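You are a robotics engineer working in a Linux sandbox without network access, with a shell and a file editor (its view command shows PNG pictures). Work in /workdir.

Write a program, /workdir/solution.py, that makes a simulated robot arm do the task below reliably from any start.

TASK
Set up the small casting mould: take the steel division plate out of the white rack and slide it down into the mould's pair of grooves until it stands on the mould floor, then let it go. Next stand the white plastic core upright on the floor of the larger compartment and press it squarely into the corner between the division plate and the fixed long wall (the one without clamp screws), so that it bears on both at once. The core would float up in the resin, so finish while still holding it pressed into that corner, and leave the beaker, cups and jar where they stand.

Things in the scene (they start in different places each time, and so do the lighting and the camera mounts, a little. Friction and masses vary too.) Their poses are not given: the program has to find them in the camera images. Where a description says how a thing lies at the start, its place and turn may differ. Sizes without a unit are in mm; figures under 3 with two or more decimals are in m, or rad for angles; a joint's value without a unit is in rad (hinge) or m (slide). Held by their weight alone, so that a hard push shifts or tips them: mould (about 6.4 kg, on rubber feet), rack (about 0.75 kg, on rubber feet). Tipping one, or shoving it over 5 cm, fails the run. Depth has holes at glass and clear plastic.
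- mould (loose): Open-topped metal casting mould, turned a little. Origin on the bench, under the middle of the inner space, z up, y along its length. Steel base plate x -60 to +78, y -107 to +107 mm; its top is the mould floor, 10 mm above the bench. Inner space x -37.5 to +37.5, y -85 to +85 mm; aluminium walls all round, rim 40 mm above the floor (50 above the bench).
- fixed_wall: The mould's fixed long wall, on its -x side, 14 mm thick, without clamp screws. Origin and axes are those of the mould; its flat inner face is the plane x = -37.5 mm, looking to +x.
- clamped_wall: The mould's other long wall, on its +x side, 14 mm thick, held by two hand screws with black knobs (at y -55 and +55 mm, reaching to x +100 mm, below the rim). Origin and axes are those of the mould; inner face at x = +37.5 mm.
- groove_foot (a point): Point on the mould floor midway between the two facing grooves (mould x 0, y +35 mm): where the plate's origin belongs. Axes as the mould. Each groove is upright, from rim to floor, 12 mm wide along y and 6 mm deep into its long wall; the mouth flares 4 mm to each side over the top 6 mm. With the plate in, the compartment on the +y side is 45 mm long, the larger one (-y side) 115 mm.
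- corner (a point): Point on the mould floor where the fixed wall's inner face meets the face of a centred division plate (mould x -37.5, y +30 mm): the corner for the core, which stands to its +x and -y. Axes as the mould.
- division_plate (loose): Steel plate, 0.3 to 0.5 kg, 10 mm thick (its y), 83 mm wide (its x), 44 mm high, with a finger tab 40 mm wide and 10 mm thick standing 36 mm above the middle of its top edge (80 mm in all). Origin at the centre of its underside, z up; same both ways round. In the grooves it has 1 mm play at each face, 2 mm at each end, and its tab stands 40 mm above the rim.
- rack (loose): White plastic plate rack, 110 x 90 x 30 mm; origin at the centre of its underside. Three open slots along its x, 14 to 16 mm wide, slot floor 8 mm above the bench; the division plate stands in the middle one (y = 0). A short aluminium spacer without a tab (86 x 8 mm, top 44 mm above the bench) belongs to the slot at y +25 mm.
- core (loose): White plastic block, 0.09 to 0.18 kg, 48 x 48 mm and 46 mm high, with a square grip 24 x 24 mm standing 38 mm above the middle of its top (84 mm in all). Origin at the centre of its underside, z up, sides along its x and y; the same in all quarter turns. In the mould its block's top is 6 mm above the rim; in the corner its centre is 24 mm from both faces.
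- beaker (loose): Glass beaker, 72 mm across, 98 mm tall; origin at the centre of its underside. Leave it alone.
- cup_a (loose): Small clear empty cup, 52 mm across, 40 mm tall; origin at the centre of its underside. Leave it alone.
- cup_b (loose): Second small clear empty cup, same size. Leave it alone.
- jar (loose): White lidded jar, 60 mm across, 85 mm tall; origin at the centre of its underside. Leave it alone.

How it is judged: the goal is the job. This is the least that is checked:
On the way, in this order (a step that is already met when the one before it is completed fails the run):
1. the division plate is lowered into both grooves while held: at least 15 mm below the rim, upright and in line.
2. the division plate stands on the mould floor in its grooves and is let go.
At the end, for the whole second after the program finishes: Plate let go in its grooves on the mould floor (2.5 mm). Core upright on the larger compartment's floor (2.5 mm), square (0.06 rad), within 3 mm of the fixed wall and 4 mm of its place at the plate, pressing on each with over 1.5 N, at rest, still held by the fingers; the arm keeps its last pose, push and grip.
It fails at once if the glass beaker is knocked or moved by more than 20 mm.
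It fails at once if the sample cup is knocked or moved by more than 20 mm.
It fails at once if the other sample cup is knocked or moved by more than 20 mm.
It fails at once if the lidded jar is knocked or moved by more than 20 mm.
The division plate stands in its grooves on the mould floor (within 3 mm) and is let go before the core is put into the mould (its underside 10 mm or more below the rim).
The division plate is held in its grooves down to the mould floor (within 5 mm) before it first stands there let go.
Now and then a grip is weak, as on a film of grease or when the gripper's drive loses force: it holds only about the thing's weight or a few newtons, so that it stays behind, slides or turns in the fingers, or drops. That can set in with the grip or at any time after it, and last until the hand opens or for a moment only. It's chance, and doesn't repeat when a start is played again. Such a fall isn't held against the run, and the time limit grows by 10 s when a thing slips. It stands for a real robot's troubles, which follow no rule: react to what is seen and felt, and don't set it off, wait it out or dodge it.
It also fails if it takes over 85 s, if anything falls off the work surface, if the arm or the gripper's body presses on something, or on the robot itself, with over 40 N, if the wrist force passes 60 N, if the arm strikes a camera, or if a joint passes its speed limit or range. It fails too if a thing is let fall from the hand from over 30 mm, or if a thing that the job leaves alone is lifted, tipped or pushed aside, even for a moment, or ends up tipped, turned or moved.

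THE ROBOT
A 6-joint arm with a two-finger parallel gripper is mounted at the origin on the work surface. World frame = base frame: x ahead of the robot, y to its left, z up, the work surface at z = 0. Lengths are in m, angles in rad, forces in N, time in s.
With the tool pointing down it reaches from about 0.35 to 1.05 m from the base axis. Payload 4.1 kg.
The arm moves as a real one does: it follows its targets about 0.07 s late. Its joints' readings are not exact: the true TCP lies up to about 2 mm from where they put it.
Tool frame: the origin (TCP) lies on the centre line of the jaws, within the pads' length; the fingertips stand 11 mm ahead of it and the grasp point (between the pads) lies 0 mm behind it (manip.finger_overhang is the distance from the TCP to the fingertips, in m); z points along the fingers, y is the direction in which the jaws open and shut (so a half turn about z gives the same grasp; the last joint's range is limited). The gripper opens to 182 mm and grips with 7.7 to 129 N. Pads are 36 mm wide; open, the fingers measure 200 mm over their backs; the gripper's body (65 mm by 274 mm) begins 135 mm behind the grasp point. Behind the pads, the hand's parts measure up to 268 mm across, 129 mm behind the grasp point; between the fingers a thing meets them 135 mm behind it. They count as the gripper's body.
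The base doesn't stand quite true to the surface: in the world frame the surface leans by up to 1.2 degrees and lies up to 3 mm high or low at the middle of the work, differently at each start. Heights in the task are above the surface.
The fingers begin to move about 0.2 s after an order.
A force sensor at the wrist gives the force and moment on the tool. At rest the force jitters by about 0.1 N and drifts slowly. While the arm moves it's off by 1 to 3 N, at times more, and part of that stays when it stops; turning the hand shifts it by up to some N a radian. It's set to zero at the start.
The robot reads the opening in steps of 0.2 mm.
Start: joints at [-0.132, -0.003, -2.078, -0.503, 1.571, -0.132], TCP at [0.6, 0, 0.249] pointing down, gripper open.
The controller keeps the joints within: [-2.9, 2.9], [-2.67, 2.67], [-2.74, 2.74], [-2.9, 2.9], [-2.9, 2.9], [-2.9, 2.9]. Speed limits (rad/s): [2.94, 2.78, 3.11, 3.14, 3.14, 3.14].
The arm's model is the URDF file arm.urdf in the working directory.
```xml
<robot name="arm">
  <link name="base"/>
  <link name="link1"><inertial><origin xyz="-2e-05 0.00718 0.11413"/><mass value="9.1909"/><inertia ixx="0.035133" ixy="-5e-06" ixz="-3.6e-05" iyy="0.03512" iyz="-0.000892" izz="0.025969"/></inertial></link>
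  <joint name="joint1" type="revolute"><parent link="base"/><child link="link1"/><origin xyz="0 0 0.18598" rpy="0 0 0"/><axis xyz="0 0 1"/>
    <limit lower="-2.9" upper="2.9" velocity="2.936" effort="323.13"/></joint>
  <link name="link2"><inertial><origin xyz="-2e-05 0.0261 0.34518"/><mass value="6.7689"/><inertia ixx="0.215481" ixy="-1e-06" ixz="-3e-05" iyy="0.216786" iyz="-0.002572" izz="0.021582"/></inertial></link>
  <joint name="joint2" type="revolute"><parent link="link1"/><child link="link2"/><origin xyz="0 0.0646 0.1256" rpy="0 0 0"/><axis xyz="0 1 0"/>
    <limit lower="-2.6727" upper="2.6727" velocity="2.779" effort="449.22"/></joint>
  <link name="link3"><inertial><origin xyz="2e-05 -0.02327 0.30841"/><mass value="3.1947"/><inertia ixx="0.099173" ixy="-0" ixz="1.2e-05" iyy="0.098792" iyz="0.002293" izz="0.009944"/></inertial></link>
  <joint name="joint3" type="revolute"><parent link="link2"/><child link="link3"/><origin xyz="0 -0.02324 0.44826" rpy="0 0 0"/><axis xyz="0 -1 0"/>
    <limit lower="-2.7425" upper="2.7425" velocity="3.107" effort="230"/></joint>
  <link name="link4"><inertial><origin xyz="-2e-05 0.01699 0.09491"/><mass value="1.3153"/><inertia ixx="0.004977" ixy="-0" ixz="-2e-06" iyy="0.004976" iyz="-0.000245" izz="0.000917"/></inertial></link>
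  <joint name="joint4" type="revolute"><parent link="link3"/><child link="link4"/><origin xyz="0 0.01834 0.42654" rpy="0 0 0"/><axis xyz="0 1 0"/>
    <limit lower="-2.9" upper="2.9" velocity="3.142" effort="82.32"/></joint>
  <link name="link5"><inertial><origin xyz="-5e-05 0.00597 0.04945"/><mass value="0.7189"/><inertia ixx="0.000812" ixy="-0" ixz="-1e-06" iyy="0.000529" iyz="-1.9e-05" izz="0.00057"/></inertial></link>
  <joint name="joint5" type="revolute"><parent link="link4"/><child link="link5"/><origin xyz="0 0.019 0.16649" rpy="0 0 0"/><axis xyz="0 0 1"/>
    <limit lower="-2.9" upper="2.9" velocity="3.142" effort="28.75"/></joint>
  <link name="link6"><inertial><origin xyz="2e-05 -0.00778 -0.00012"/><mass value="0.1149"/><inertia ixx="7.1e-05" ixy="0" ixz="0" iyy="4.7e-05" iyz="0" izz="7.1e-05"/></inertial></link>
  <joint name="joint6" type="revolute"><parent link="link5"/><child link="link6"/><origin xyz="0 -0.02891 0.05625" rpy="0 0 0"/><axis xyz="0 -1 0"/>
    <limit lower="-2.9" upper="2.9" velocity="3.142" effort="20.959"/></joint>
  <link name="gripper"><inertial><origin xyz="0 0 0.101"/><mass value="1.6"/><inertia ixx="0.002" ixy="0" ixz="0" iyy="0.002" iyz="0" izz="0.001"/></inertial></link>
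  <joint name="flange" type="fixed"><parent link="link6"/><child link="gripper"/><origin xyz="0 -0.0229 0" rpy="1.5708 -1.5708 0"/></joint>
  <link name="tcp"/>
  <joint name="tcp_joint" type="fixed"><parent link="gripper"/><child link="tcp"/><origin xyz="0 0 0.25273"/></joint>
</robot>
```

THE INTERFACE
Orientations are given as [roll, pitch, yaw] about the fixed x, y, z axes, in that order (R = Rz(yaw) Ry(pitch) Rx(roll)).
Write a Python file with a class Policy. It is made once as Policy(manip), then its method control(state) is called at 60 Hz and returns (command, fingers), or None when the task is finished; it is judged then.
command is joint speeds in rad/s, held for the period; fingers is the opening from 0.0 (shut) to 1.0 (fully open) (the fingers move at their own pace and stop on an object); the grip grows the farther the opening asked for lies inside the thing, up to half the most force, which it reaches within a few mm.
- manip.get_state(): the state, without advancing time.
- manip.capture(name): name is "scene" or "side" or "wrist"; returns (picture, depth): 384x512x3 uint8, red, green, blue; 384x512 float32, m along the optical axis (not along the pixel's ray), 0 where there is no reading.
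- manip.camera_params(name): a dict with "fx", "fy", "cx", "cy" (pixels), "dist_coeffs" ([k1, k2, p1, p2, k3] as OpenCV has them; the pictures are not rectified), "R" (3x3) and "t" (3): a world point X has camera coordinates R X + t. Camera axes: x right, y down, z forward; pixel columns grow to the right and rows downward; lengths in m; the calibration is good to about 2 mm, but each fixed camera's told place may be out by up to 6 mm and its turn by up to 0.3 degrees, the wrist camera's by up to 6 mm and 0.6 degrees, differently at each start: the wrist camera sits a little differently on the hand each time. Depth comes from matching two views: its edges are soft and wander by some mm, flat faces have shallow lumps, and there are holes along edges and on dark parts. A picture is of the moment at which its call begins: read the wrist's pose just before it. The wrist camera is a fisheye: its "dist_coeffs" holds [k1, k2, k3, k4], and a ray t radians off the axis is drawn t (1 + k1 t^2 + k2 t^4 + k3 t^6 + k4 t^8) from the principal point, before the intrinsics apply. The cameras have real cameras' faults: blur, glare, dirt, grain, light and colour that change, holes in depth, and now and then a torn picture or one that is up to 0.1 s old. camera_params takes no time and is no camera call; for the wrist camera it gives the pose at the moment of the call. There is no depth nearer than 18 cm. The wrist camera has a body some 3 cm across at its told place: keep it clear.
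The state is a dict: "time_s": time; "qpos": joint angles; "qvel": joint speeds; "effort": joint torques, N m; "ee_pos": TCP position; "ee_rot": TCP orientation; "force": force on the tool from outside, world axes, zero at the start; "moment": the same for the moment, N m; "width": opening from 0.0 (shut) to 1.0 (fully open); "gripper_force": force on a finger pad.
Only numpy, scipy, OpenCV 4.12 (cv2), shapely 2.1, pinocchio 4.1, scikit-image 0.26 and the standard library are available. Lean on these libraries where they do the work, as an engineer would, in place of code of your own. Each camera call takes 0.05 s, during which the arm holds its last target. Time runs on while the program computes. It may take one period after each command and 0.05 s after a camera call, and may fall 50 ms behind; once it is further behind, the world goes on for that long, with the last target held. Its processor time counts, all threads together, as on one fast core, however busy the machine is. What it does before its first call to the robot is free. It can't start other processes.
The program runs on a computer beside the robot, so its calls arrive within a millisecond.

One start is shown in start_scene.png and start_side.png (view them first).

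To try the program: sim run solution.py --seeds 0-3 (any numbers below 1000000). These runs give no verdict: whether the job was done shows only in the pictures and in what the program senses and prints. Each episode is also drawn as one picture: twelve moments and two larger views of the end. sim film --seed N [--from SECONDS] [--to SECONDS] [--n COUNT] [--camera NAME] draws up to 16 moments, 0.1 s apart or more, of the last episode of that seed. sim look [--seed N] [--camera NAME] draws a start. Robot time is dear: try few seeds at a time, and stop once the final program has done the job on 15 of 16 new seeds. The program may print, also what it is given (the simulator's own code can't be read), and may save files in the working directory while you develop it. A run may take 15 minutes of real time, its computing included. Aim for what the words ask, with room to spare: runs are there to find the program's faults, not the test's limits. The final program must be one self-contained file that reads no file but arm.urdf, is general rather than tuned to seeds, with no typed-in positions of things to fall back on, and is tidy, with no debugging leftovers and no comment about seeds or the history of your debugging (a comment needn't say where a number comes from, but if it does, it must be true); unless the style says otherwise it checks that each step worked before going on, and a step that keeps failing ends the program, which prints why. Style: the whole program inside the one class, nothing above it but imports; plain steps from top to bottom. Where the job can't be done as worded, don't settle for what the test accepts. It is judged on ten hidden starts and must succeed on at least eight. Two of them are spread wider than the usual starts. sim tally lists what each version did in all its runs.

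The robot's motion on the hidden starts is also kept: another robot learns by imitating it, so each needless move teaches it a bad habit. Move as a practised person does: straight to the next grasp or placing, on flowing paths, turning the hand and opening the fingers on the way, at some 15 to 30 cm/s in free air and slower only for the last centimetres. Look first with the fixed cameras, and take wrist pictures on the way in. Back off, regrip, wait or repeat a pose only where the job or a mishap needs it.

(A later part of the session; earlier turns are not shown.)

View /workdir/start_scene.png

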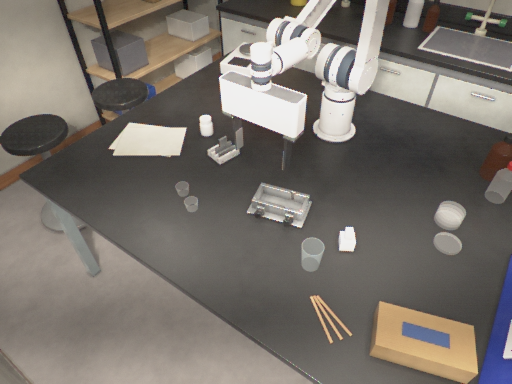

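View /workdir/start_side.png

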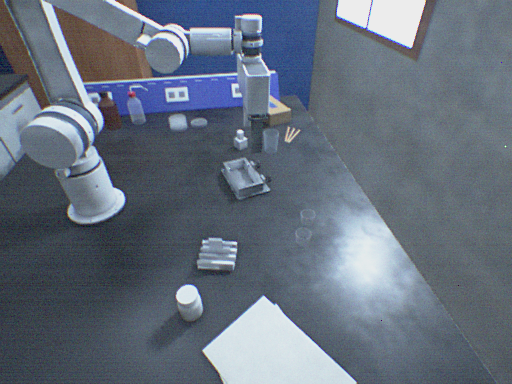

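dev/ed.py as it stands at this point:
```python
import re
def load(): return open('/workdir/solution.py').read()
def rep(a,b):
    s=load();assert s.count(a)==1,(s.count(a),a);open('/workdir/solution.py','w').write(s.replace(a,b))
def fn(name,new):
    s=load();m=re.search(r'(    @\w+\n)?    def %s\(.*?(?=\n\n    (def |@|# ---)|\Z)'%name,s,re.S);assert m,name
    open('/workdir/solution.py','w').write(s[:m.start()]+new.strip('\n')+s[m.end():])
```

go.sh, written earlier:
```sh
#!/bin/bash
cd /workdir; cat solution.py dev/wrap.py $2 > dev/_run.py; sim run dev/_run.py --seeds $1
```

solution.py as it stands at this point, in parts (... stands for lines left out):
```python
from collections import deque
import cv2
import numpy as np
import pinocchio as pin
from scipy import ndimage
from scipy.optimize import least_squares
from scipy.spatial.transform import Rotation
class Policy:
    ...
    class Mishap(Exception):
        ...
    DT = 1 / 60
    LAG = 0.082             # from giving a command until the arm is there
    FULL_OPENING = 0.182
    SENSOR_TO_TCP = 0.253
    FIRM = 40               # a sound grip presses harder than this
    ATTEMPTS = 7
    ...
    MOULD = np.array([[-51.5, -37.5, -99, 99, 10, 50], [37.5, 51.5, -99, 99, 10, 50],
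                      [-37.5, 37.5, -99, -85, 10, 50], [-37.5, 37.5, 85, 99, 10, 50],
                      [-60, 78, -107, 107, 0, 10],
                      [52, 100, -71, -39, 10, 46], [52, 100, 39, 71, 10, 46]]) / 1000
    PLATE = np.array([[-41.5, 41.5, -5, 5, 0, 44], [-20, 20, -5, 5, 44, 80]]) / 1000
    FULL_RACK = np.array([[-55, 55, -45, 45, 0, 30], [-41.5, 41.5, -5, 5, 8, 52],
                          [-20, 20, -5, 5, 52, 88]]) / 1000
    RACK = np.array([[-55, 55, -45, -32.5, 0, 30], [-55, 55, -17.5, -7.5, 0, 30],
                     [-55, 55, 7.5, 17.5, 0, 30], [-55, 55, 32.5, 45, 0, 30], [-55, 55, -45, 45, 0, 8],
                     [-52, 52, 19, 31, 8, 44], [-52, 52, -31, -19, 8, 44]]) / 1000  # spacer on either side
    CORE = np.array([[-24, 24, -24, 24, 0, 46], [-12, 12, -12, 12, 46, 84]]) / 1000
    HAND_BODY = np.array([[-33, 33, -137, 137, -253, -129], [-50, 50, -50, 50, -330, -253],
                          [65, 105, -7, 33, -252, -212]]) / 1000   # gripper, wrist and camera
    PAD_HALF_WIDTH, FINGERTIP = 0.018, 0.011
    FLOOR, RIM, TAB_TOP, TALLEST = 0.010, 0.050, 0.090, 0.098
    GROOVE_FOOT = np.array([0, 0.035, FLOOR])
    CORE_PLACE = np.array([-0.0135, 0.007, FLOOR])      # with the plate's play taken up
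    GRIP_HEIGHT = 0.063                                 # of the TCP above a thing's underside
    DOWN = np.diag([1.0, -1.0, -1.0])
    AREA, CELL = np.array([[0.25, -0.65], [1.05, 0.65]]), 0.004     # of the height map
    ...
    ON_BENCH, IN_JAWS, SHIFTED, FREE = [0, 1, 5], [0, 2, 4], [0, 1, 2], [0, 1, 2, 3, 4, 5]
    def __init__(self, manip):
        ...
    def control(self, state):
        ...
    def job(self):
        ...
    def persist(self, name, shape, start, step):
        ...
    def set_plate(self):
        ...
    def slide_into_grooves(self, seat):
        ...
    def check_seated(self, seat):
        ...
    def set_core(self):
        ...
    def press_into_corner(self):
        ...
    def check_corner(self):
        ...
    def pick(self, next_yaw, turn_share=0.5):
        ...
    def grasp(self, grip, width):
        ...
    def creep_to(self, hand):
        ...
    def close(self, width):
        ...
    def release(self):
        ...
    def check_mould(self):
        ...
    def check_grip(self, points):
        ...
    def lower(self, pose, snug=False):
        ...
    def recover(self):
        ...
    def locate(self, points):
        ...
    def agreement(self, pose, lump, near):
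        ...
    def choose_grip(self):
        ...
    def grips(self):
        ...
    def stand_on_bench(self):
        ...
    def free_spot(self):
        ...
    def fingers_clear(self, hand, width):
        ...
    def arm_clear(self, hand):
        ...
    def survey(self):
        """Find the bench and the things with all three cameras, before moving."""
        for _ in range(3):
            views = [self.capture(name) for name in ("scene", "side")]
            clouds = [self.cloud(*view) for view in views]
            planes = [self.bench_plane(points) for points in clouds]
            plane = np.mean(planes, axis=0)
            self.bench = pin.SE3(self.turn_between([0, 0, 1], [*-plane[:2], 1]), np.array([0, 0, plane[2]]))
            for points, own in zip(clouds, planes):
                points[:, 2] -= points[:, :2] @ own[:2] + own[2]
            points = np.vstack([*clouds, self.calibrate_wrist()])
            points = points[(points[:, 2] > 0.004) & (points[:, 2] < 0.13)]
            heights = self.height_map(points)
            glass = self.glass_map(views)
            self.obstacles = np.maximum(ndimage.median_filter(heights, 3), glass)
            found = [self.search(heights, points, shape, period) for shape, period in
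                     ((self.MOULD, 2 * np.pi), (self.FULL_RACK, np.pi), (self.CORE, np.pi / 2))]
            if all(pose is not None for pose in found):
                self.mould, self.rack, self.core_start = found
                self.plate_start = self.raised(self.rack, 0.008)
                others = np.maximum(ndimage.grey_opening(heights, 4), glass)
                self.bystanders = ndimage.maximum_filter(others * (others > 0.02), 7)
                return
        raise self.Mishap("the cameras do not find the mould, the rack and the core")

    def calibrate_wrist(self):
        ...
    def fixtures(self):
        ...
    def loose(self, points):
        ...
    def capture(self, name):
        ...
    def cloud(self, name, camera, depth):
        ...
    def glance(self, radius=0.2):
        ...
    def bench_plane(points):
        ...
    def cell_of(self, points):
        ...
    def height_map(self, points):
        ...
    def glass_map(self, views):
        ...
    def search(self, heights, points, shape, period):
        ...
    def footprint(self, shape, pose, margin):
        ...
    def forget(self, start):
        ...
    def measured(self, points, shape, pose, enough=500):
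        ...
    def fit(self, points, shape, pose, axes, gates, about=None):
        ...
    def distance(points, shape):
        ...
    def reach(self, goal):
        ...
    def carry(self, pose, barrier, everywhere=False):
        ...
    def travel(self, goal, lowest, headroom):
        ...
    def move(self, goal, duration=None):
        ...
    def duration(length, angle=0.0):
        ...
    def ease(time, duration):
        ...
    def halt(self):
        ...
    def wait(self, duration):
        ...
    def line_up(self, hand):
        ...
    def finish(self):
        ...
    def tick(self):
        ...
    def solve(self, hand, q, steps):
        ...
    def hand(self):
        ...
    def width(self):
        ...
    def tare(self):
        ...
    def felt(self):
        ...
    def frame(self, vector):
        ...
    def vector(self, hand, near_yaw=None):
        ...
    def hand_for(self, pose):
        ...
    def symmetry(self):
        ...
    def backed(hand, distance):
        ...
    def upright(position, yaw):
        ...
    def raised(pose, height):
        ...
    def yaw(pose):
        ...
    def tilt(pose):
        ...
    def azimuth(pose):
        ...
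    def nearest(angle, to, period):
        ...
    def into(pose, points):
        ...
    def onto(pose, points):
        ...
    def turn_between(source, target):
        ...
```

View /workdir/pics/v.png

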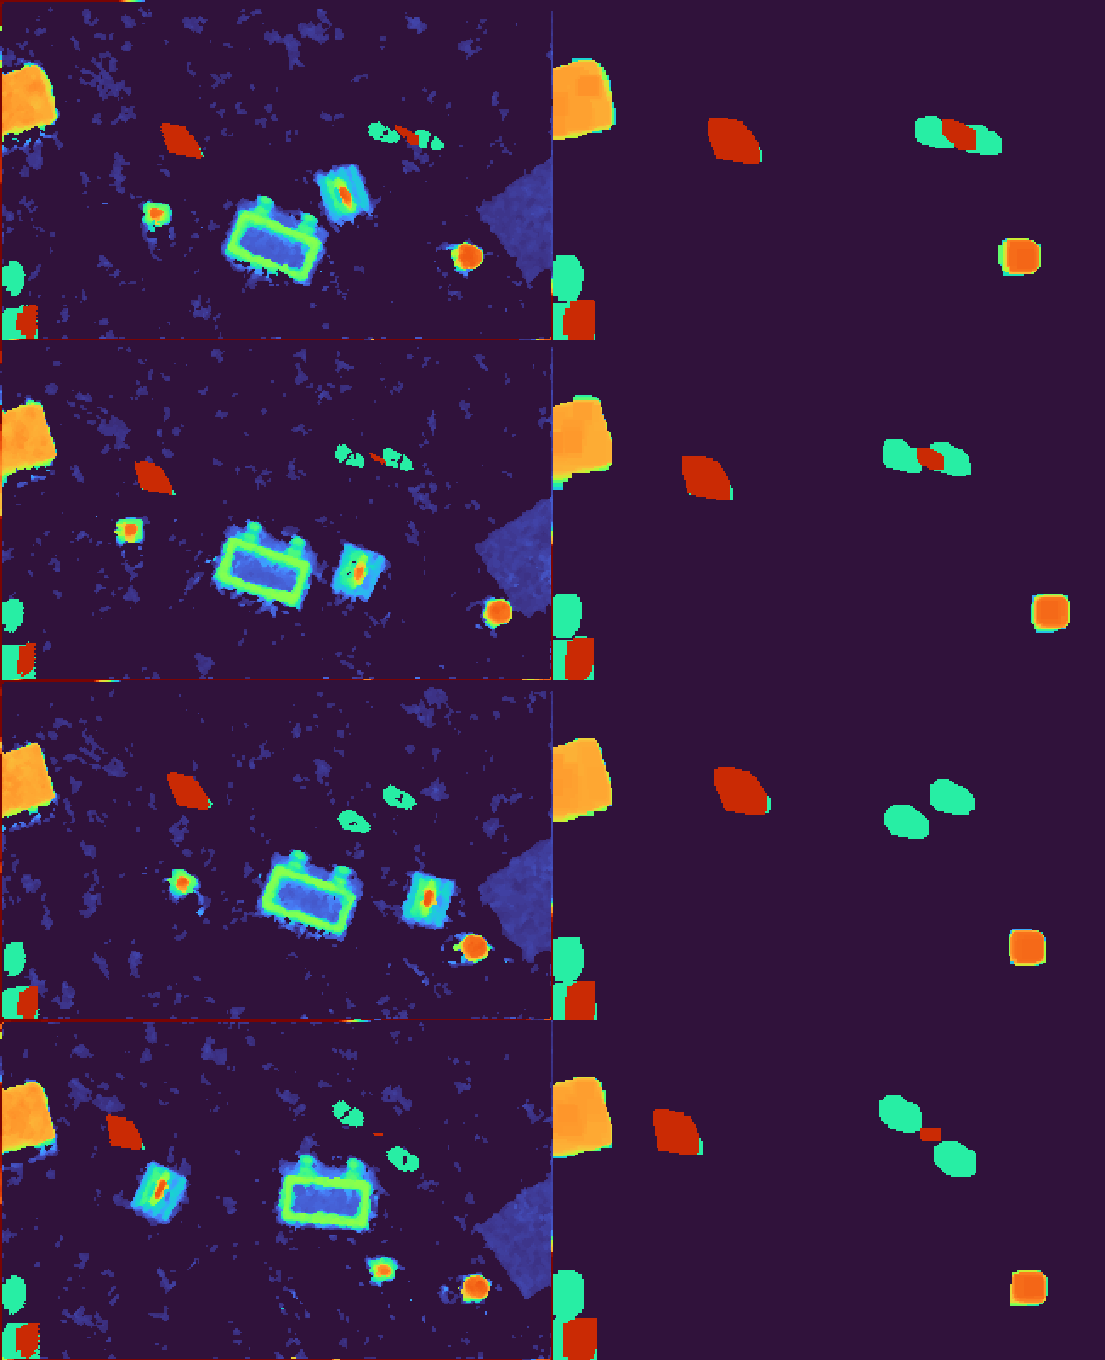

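```bash
cd /workdir/dev; cat > e5.py <<'E'
from ed import *
rep('''            points = points[(points[:, 2] > 0.004) & (points[:, 2] < 0.13)]
''','''            points = points[np.all((points > [*self.AREA[0], 0.004]) & (points < [*self.AREA[1], 0.13]), axis=1)]
''')
E
python3 e5.py; ./go.sh 4-7 dev/inj.py | grep -v -e level -e lineup -e search -e '  cal'
```

```text
seed 4: ran (53.87 s, 0.63 s of it while the program computed)
  peaks (forces smoothed over 0.04 s; joint_speed as a share of its limit): {'wrist_N': 23.36, 'joint_speed': 0.7}
  printed:
    log 24506
    pick 285 [ 0.0033  0.0003  0.      0.     -0.     -0.005 ]
    grip 64.33799743652344 0.009849341238471674 [ 0.0013 -0.0012  0.0603]
    7.5 s, plate: TOPPLED.
    locate 1294 [0.8547 0.956  0.956 ] 0.9605873261205564 [ 0.6718 -0.3875  0.005 ] 1.5763079594119698
    grip chosen 1.846677743619685 0.083 [ 0.6867 -0.3582  0.0212 -0.0004 -0.7763 -2.0424]
    pick 1780 [-0.0004  0.0002 -0.0015 -0.0055 -0.0097  0.0057]
    grip 65.1346173067287 0.08195395256916997 [0.0117 0.0005 0.0344]
    inhand 2118 [ 0.      0.0003 -0.0004 -0.0035  0.      0.    ]
    pick 277 [-0.0006 -0.0012  0.      0.      0.      0.0226]
    grip 63.98561954498291 0.009849341238471674 [0.0005 0.0005 0.0601]
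    mould [0.0006 0.0002 0.     0.     0.     0.0018]
    inhand 243 [ 0.0001  0.      0.      0.     -0.0019  0.    ]
    seated True [0.0005 0.0354 0.0101] [-1.4284 -0.4295  7.2831]
    check 376 [0.0011 0.0005 0.0003]
    pick 668 [ 0.0002 -0.0014  0.      0.      0.      0.0474]
    grip 64.21846389770508 0.023787088274044795 [-0.0001  0.0005  0.0618]
    33.3 s, core: TOPPLED.
    locate 1002 [0.2375 0.9681 0.9691] 0.9630738522954092 [0.6308 0.1717 0.0247] 1.5778922346031545
    grip chosen 2.0003283996467935 0.024 [ 0.642   0.1026  0.0242 -0.002   0.5779 -1.4112]
    pick 758 [ 0.0005  0.0012 -0.0003  0.0149 -0.0043 -0.0034]
    grip 64.39103722572327 0.023787088274044795 [-0.0598  0.0002  0.0364]
    inhand 280 [-0.0001  0.      0.0003  0.     -0.0014  0.    ]
    pick 689 [0.0006 0.003  0.     0.     0.     0.0155]
    grip 64.44597244262695 0.023787088274044795 [-0.0003  0.001   0.0634]
    inhand 708 [-0.     -0.      0.0003 -0.      0.0006  0.    ]
    floor True [-0.0068 -0.0002  0.0099] [-1.8763  0.1716  6.9169]
    pressed [10.4275 11.5691  4.2415] [-0.0005 -0.0002  0.0003]
    corner 347 [-0.0005  0.0008  0.0007] 0.00428158430883569 [ 0.0002 -0.      0.0631]
    Done: the plate stands in its grooves and the core is held in the corner.
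seed 5: ran (37.37 s, 1.65 s of it while the program computed)
  peaks (forces smoothed over 0.04 s; joint_speed as a share of its limit): {'wrist_N': 30.98, 'joint_speed': 0.66}
  printed:
    log 24508
    pick 289 [ 0.0084  0.0046  0.      0.     -0.     -0.0839]
    grip 64.1750156879425 0.009849341238471674 [ 0.0011 -0.0012  0.0615]
    6.3 s, plate: the hand ran into something.
    locate 1381 [0.4106 0.7031 0.9667] 0.9681390296886314 [0.4903 0.3076 0.0053] 1.5742331634217785
    grip chosen 2.0466195874201407 0.083 [ 0.4873  0.2789  0.0202  0.006  -0.5742  1.4603]
    pick 1960 [ 0.0011 -0.0006 -0.0017 -0.0039 -0.0085  0.0055]
    grip 64.88622834870057 0.08213978919631093 [ 0.0165 -0.0007  0.0273]
    inhand 2218 [-0.      0.0001  0.0001  0.0036  0.      0.    ]
    pick 280 [-0.0007  0.0015  0.      0.      0.      0.0196]
    grip 64.01475191116333 0.009849341238471674 [ 0.0006 -0.0006  0.0613]
    mould [0.0021 0.0023 0.     0.     0.     0.0031]
    inhand 241 [ 0.0007  0.      0.0001 -0.      0.0008 -0.    ]
    seated True [0.0006 0.0348 0.0098] [-1.5171 -0.7346  6.3184]
    check 381 [ 0.0018 -0.0001  0.    ]
    pick 686 [ 0.0036 -0.001   0.      0.      0.      0.0324]
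    grip 64.25601840019226 0.023787088274044795 [-0.0004  0.0014  0.0611]
    31.7 s, core: TOPPLED.
    locate 838 [0.963 0.963 0.963] 0.9665871121718377 [ 0.5342 -0.2239  0.0234] 1.5683202412198647
    33.3 s, core: it lies where the hand cannot get at it.
    locate 834 [0.9688 0.9688 0.97  ] 0.9724220623501199 [ 0.5334 -0.2234  0.0236] 1.5697550052140687
    33.8 s, core: it lies where the hand cannot get at it.
    locate 846 [0.9657 0.9669 0.9669] 0.9657210401891253 [ 0.5339 -0.2237  0.0236] 1.5722472734148791
    34.3 s, core: it lies where the hand cannot get at it.
    locate 843 [0.9668 0.9668 0.9668] 0.9679715302491103 [ 0.5342 -0.2239  0.0235] 1.5681841075815053
    34.8 s, core: it lies where the hand cannot get at it.
    locate 852 [0.9718 0.9718 0.9718] 0.9694835680751174 [ 0.5338 -0.2236  0.0232] 1.563707819518207
    35.3 s, core: it lies where the hand cannot get at it.
    locate 837 [0.9689 0.9689 0.9689] 0.965352449223417 [ 0.5342 -0.224   0.0233] 1.567077853458925
    35.8 s, core: it lies where the hand cannot get at it.
    Stopped: the core could not be set in 7 attempts.
seed 6: ran (52.02 s, 0.52 s of it while the program computed)
  peaks (forces smoothed over 0.04 s; joint_speed as a share of its limit): {'wrist_N': 21.54, 'joint_speed': 0.7}
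  printed:
    log 24511
    pick 272 [ 0.004   0.0009  0.      0.     -0.     -0.0139]
    grip 64.18809771537781 0.009849341238471674 [ 0.0014 -0.      0.061 ]
    7.1 s, plate: TOPPLED.
    locate 1326 [0.8228 0.9502 0.951 ] 0.9524886877828054 [0.7465 0.1682 0.0052] 1.5699372957102957
    grip chosen 2.046298581231043 0.083 [ 0.7262  0.1477  0.0202 -0.0023  0.5699 -2.3546]
    pick 1580 [-0.0003  0.0004 -0.0006  0.0017  0.0201 -0.0057]
    grip 64.90533049366036 0.08195395256916997 [-0.0154  0.0009  0.0279]
    inhand 2183 [ 0.     -0.     -0.0001 -0.0014 -0.      0.    ]
    pick 296 [ 0.0005 -0.0008  0.      0.      0.      0.0161]
    grip 64.20799255371094 0.009849341238471674 [0.0008 0.0001 0.0611]
    mould [0.0002 0.0024 0.     0.     0.     0.0024]
    inhand 258 [-0.0004 -0.     -0.      0.     -0.002   0.    ]
    seated True [0.001  0.0352 0.0099] [-1.695   0.0509  8.2066]
    check 398 [0.0005 0.0003 0.0001]
    pick 700 [ 0.0016 -0.003   0.      0.      0.      0.0185]
    grip 64.422208070755 0.023787088274044795 [ 0.0011 -0.0006  0.0607]
    32.9 s, core: TOPPLED.
    locate 1122 [0.1747 0.9581 0.959 ] 0.9590017825311943 [ 0.445  -0.2695  0.0232] 1.5609712042347175
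    grip chosen 2.0001476854103895 0.024 [ 0.4298 -0.3379  0.0239 -0.0103  0.5609 -1.795 ]
    pick 872 [-0.0005 -0.     -0.0003 -0.0005  0.0061 -0.0159]
    grip 64.28207516670227 0.023787088274044795 [-0.0596  0.0003  0.0367]
    inhand 305 [-0.0004 -0.      0.     -0.      0.0015  0.    ]
    pick 720 [-0.0019  0.0009  0.      0.      0.      0.0298]
    grip 64.32730078697205 0.023787088274044795 [-0.0006 -0.0009  0.0608]
    inhand 732 [-0.0004 -0.     -0.0002  0.      0.0129 -0.    ]
    floor True [-0.0068  0.0008  0.0101] [-1.1521 -0.2159  5.1328]
    pressed [14.6644 11.734   0.8278] [-0.001  -0.      0.0003]
    corner 728 [-0.001  -0.0003  0.0005] 0.005536810052076176 [-0.0002 -0.      0.0609]
    Done: the plate stands in its grooves and the core is held in the corner.
seed 7: ran (73.91 s, 3.46 s of it while the program computed)
  peaks (forces smoothed over 0.04 s; joint_speed as a share of its limit): {'wrist_N': 22.41, 'joint_speed': 0.7}
  printed:
    log 24510
    pick 283 [ 0.0007 -0.0019  0.      0.     -0.     -0.0082]
    grip 64.04678463935852 0.009849341238471674 [0.0011 0.0006 0.0612]
    7.5 s, plate: TOPPLED.
    locate 1827 [0.4592 0.4997 0.5036] 0.5593869731800767 [ 0.5569 -0.4521  0.0051] 1.5721123846368577
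    locate 2263 [0.0813 0.0915 0.1043] 0.10163499779054352 [ 0.5633 -0.4631  0.0038] 1.5895019743556786
    locate 2513 [0.1031 0.1058 0.1062] 0.10664544369279745 [ 0.5269 -0.6032  0.0006] 1.5691079402582
    12.6 s, plate: it cannot be found.
    locate 2516 [0.0878 0.089  0.0934] 0.0910174880763116 [ 0.5277 -0.5812  0.0008] 1.5740473808473445
    locate 2646 [0.1141 0.1194 0.1213] 0.12244897959183673 [ 0.5074 -0.5602  0.0008] 1.5742810856080438
    locate 1563 [0.2342 0.2431 0.3743] 0.418426103646833 [ 0.5506 -0.4553  0.0051] 1.5746335466707118
    16.9 s, plate: it cannot be found.
    locate 1703 [0.148  0.1568 0.1674] 0.20551967116852615 [ 0.5598 -0.4651  0.0045] 1.5615356517299537
    locate 1367 [0.4631 0.4726 0.4828] 0.5274323335771763 [ 0.5558 -0.4504  0.0046] 1.5658221106358488
    locate 2141 [0.1032 0.1046 0.1102] 0.10789350770667913 [ 0.4973 -0.4925  0.0037] 1.6147205730084377
    21.2 s, plate: it cannot be found.
    locate 2185 [0.0961 0.0966 0.0979] 0.09839816933638443 [ 0.5205 -0.5351  0.0001] 1.4979900503344215
    locate 2122 [0.1074 0.1357 0.1385] 0.1423185673892554 [ 0.533  -0.525   0.0001] 1.4931754122490308
    locate 1258 [0.4809 0.5413 0.5429] 0.5858505564387917 [ 0.5505 -0.453   0.0049] 1.5746081149700817
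    25.6 s, plate: it cannot be found.
    locate 1361 [0.446  0.4732 0.4783] 0.5025716385011021 [ 0.5113 -0.4131  0.0052] 1.5886064772846167
    locate 1128 [0.7473 0.7482 0.7518] 0.7650709219858156 [ 0.5505 -0.4509  0.0046] 1.570161602368315
    grip chosen 2.2462297623224696 0.083 [ 0.5262 -0.4443  0.0174  0.0053 -0.3702 -0.2695]
    pick 2054 [-0.0007  0.0004 -0.0005  0.0053  0.0221  0.0093]
    grip 65.1843424038919 0.08213978919631093 [ 0.0183 -0.0004  0.0209]
    inhand 2442 [ 0.     -0.0002 -0.0007 -0.005  -0.     -0.    ]
    pick 268 [-0.001  -0.0008  0.      0.      0.      0.0033]
    grip 64.28271532058716 0.009849341238471674 [0.0003 0.0003 0.0611]
    mould [ 0.0015  0.0008  0.      0.     -0.     -0.0142]
    inhand 258 [ 0.0015  0.     -0.0009 -0.     -0.0221 -0.    ]
    seated True [0.0005 0.0352 0.01  ] [-1.5715 -0.579   6.0909]
    check 394 [0.0009 0.0002 0.0002]
    pick 696 [ 0.007  -0.0045  0.      0.     -0.     -0.0588]
    grip 64.27609920501709 0.023787088274044795 [-0.0009 -0.0017  0.0639]
    53.2 s, core: TOPPLED.
    locate 1176 [0.9507 0.9549 0.9549] 0.9574829931972789 [0.5197 0.3801 0.024 ] 1.5676193549177295
    grip chosen 2.002266201277399 0.024 [ 0.5673  0.3287  0.0242 -0.0068 -0.5676  2.322 ]
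    pick 1492 [ 0.      0.001  -0.0012  0.0091 -0.0028  0.0016]
    grip 64.32591676712036 0.023787088274044795 [ 0.0597 -0.0003  0.037 ]
    inhand 1851 [-0.0001 -0.     -0.     -0.      0.0028 -0.    ]
    pick 708 [ 0.0018 -0.0014  0.      0.      0.      0.0262]
    grip 64.26806688308716 0.023787088274044795 [0.0017 0.0009 0.0617]
    inhand 744 [ 0.0001  0.     -0.0003 -0.     -0.0027 -0.    ]
    floor True [-0.0066 -0.0008  0.0097] [-1.5934 -1.6778  6.1862]
    pressed [13.7672 14.4955  7.2807] [-0.0007 -0.0017  0.0002]
    corner 396 [-0.0007  0.0013  0.0002] 0.008643121684508499 [ 0.0013 -0.      0.062 ]
    Done: the plate stands in its grooves and the core is held in the corner.
seed 4 drawn, picture: /workdir/pics/film_31_4.png
seed 5 drawn, picture: /workdir/pics/film_31_5.png
seed 6 drawn, picture: /workdir/pics/film_31_6.png
seed 7 drawn, picture: /workdir/pics/film_31_7.png
4 run
```

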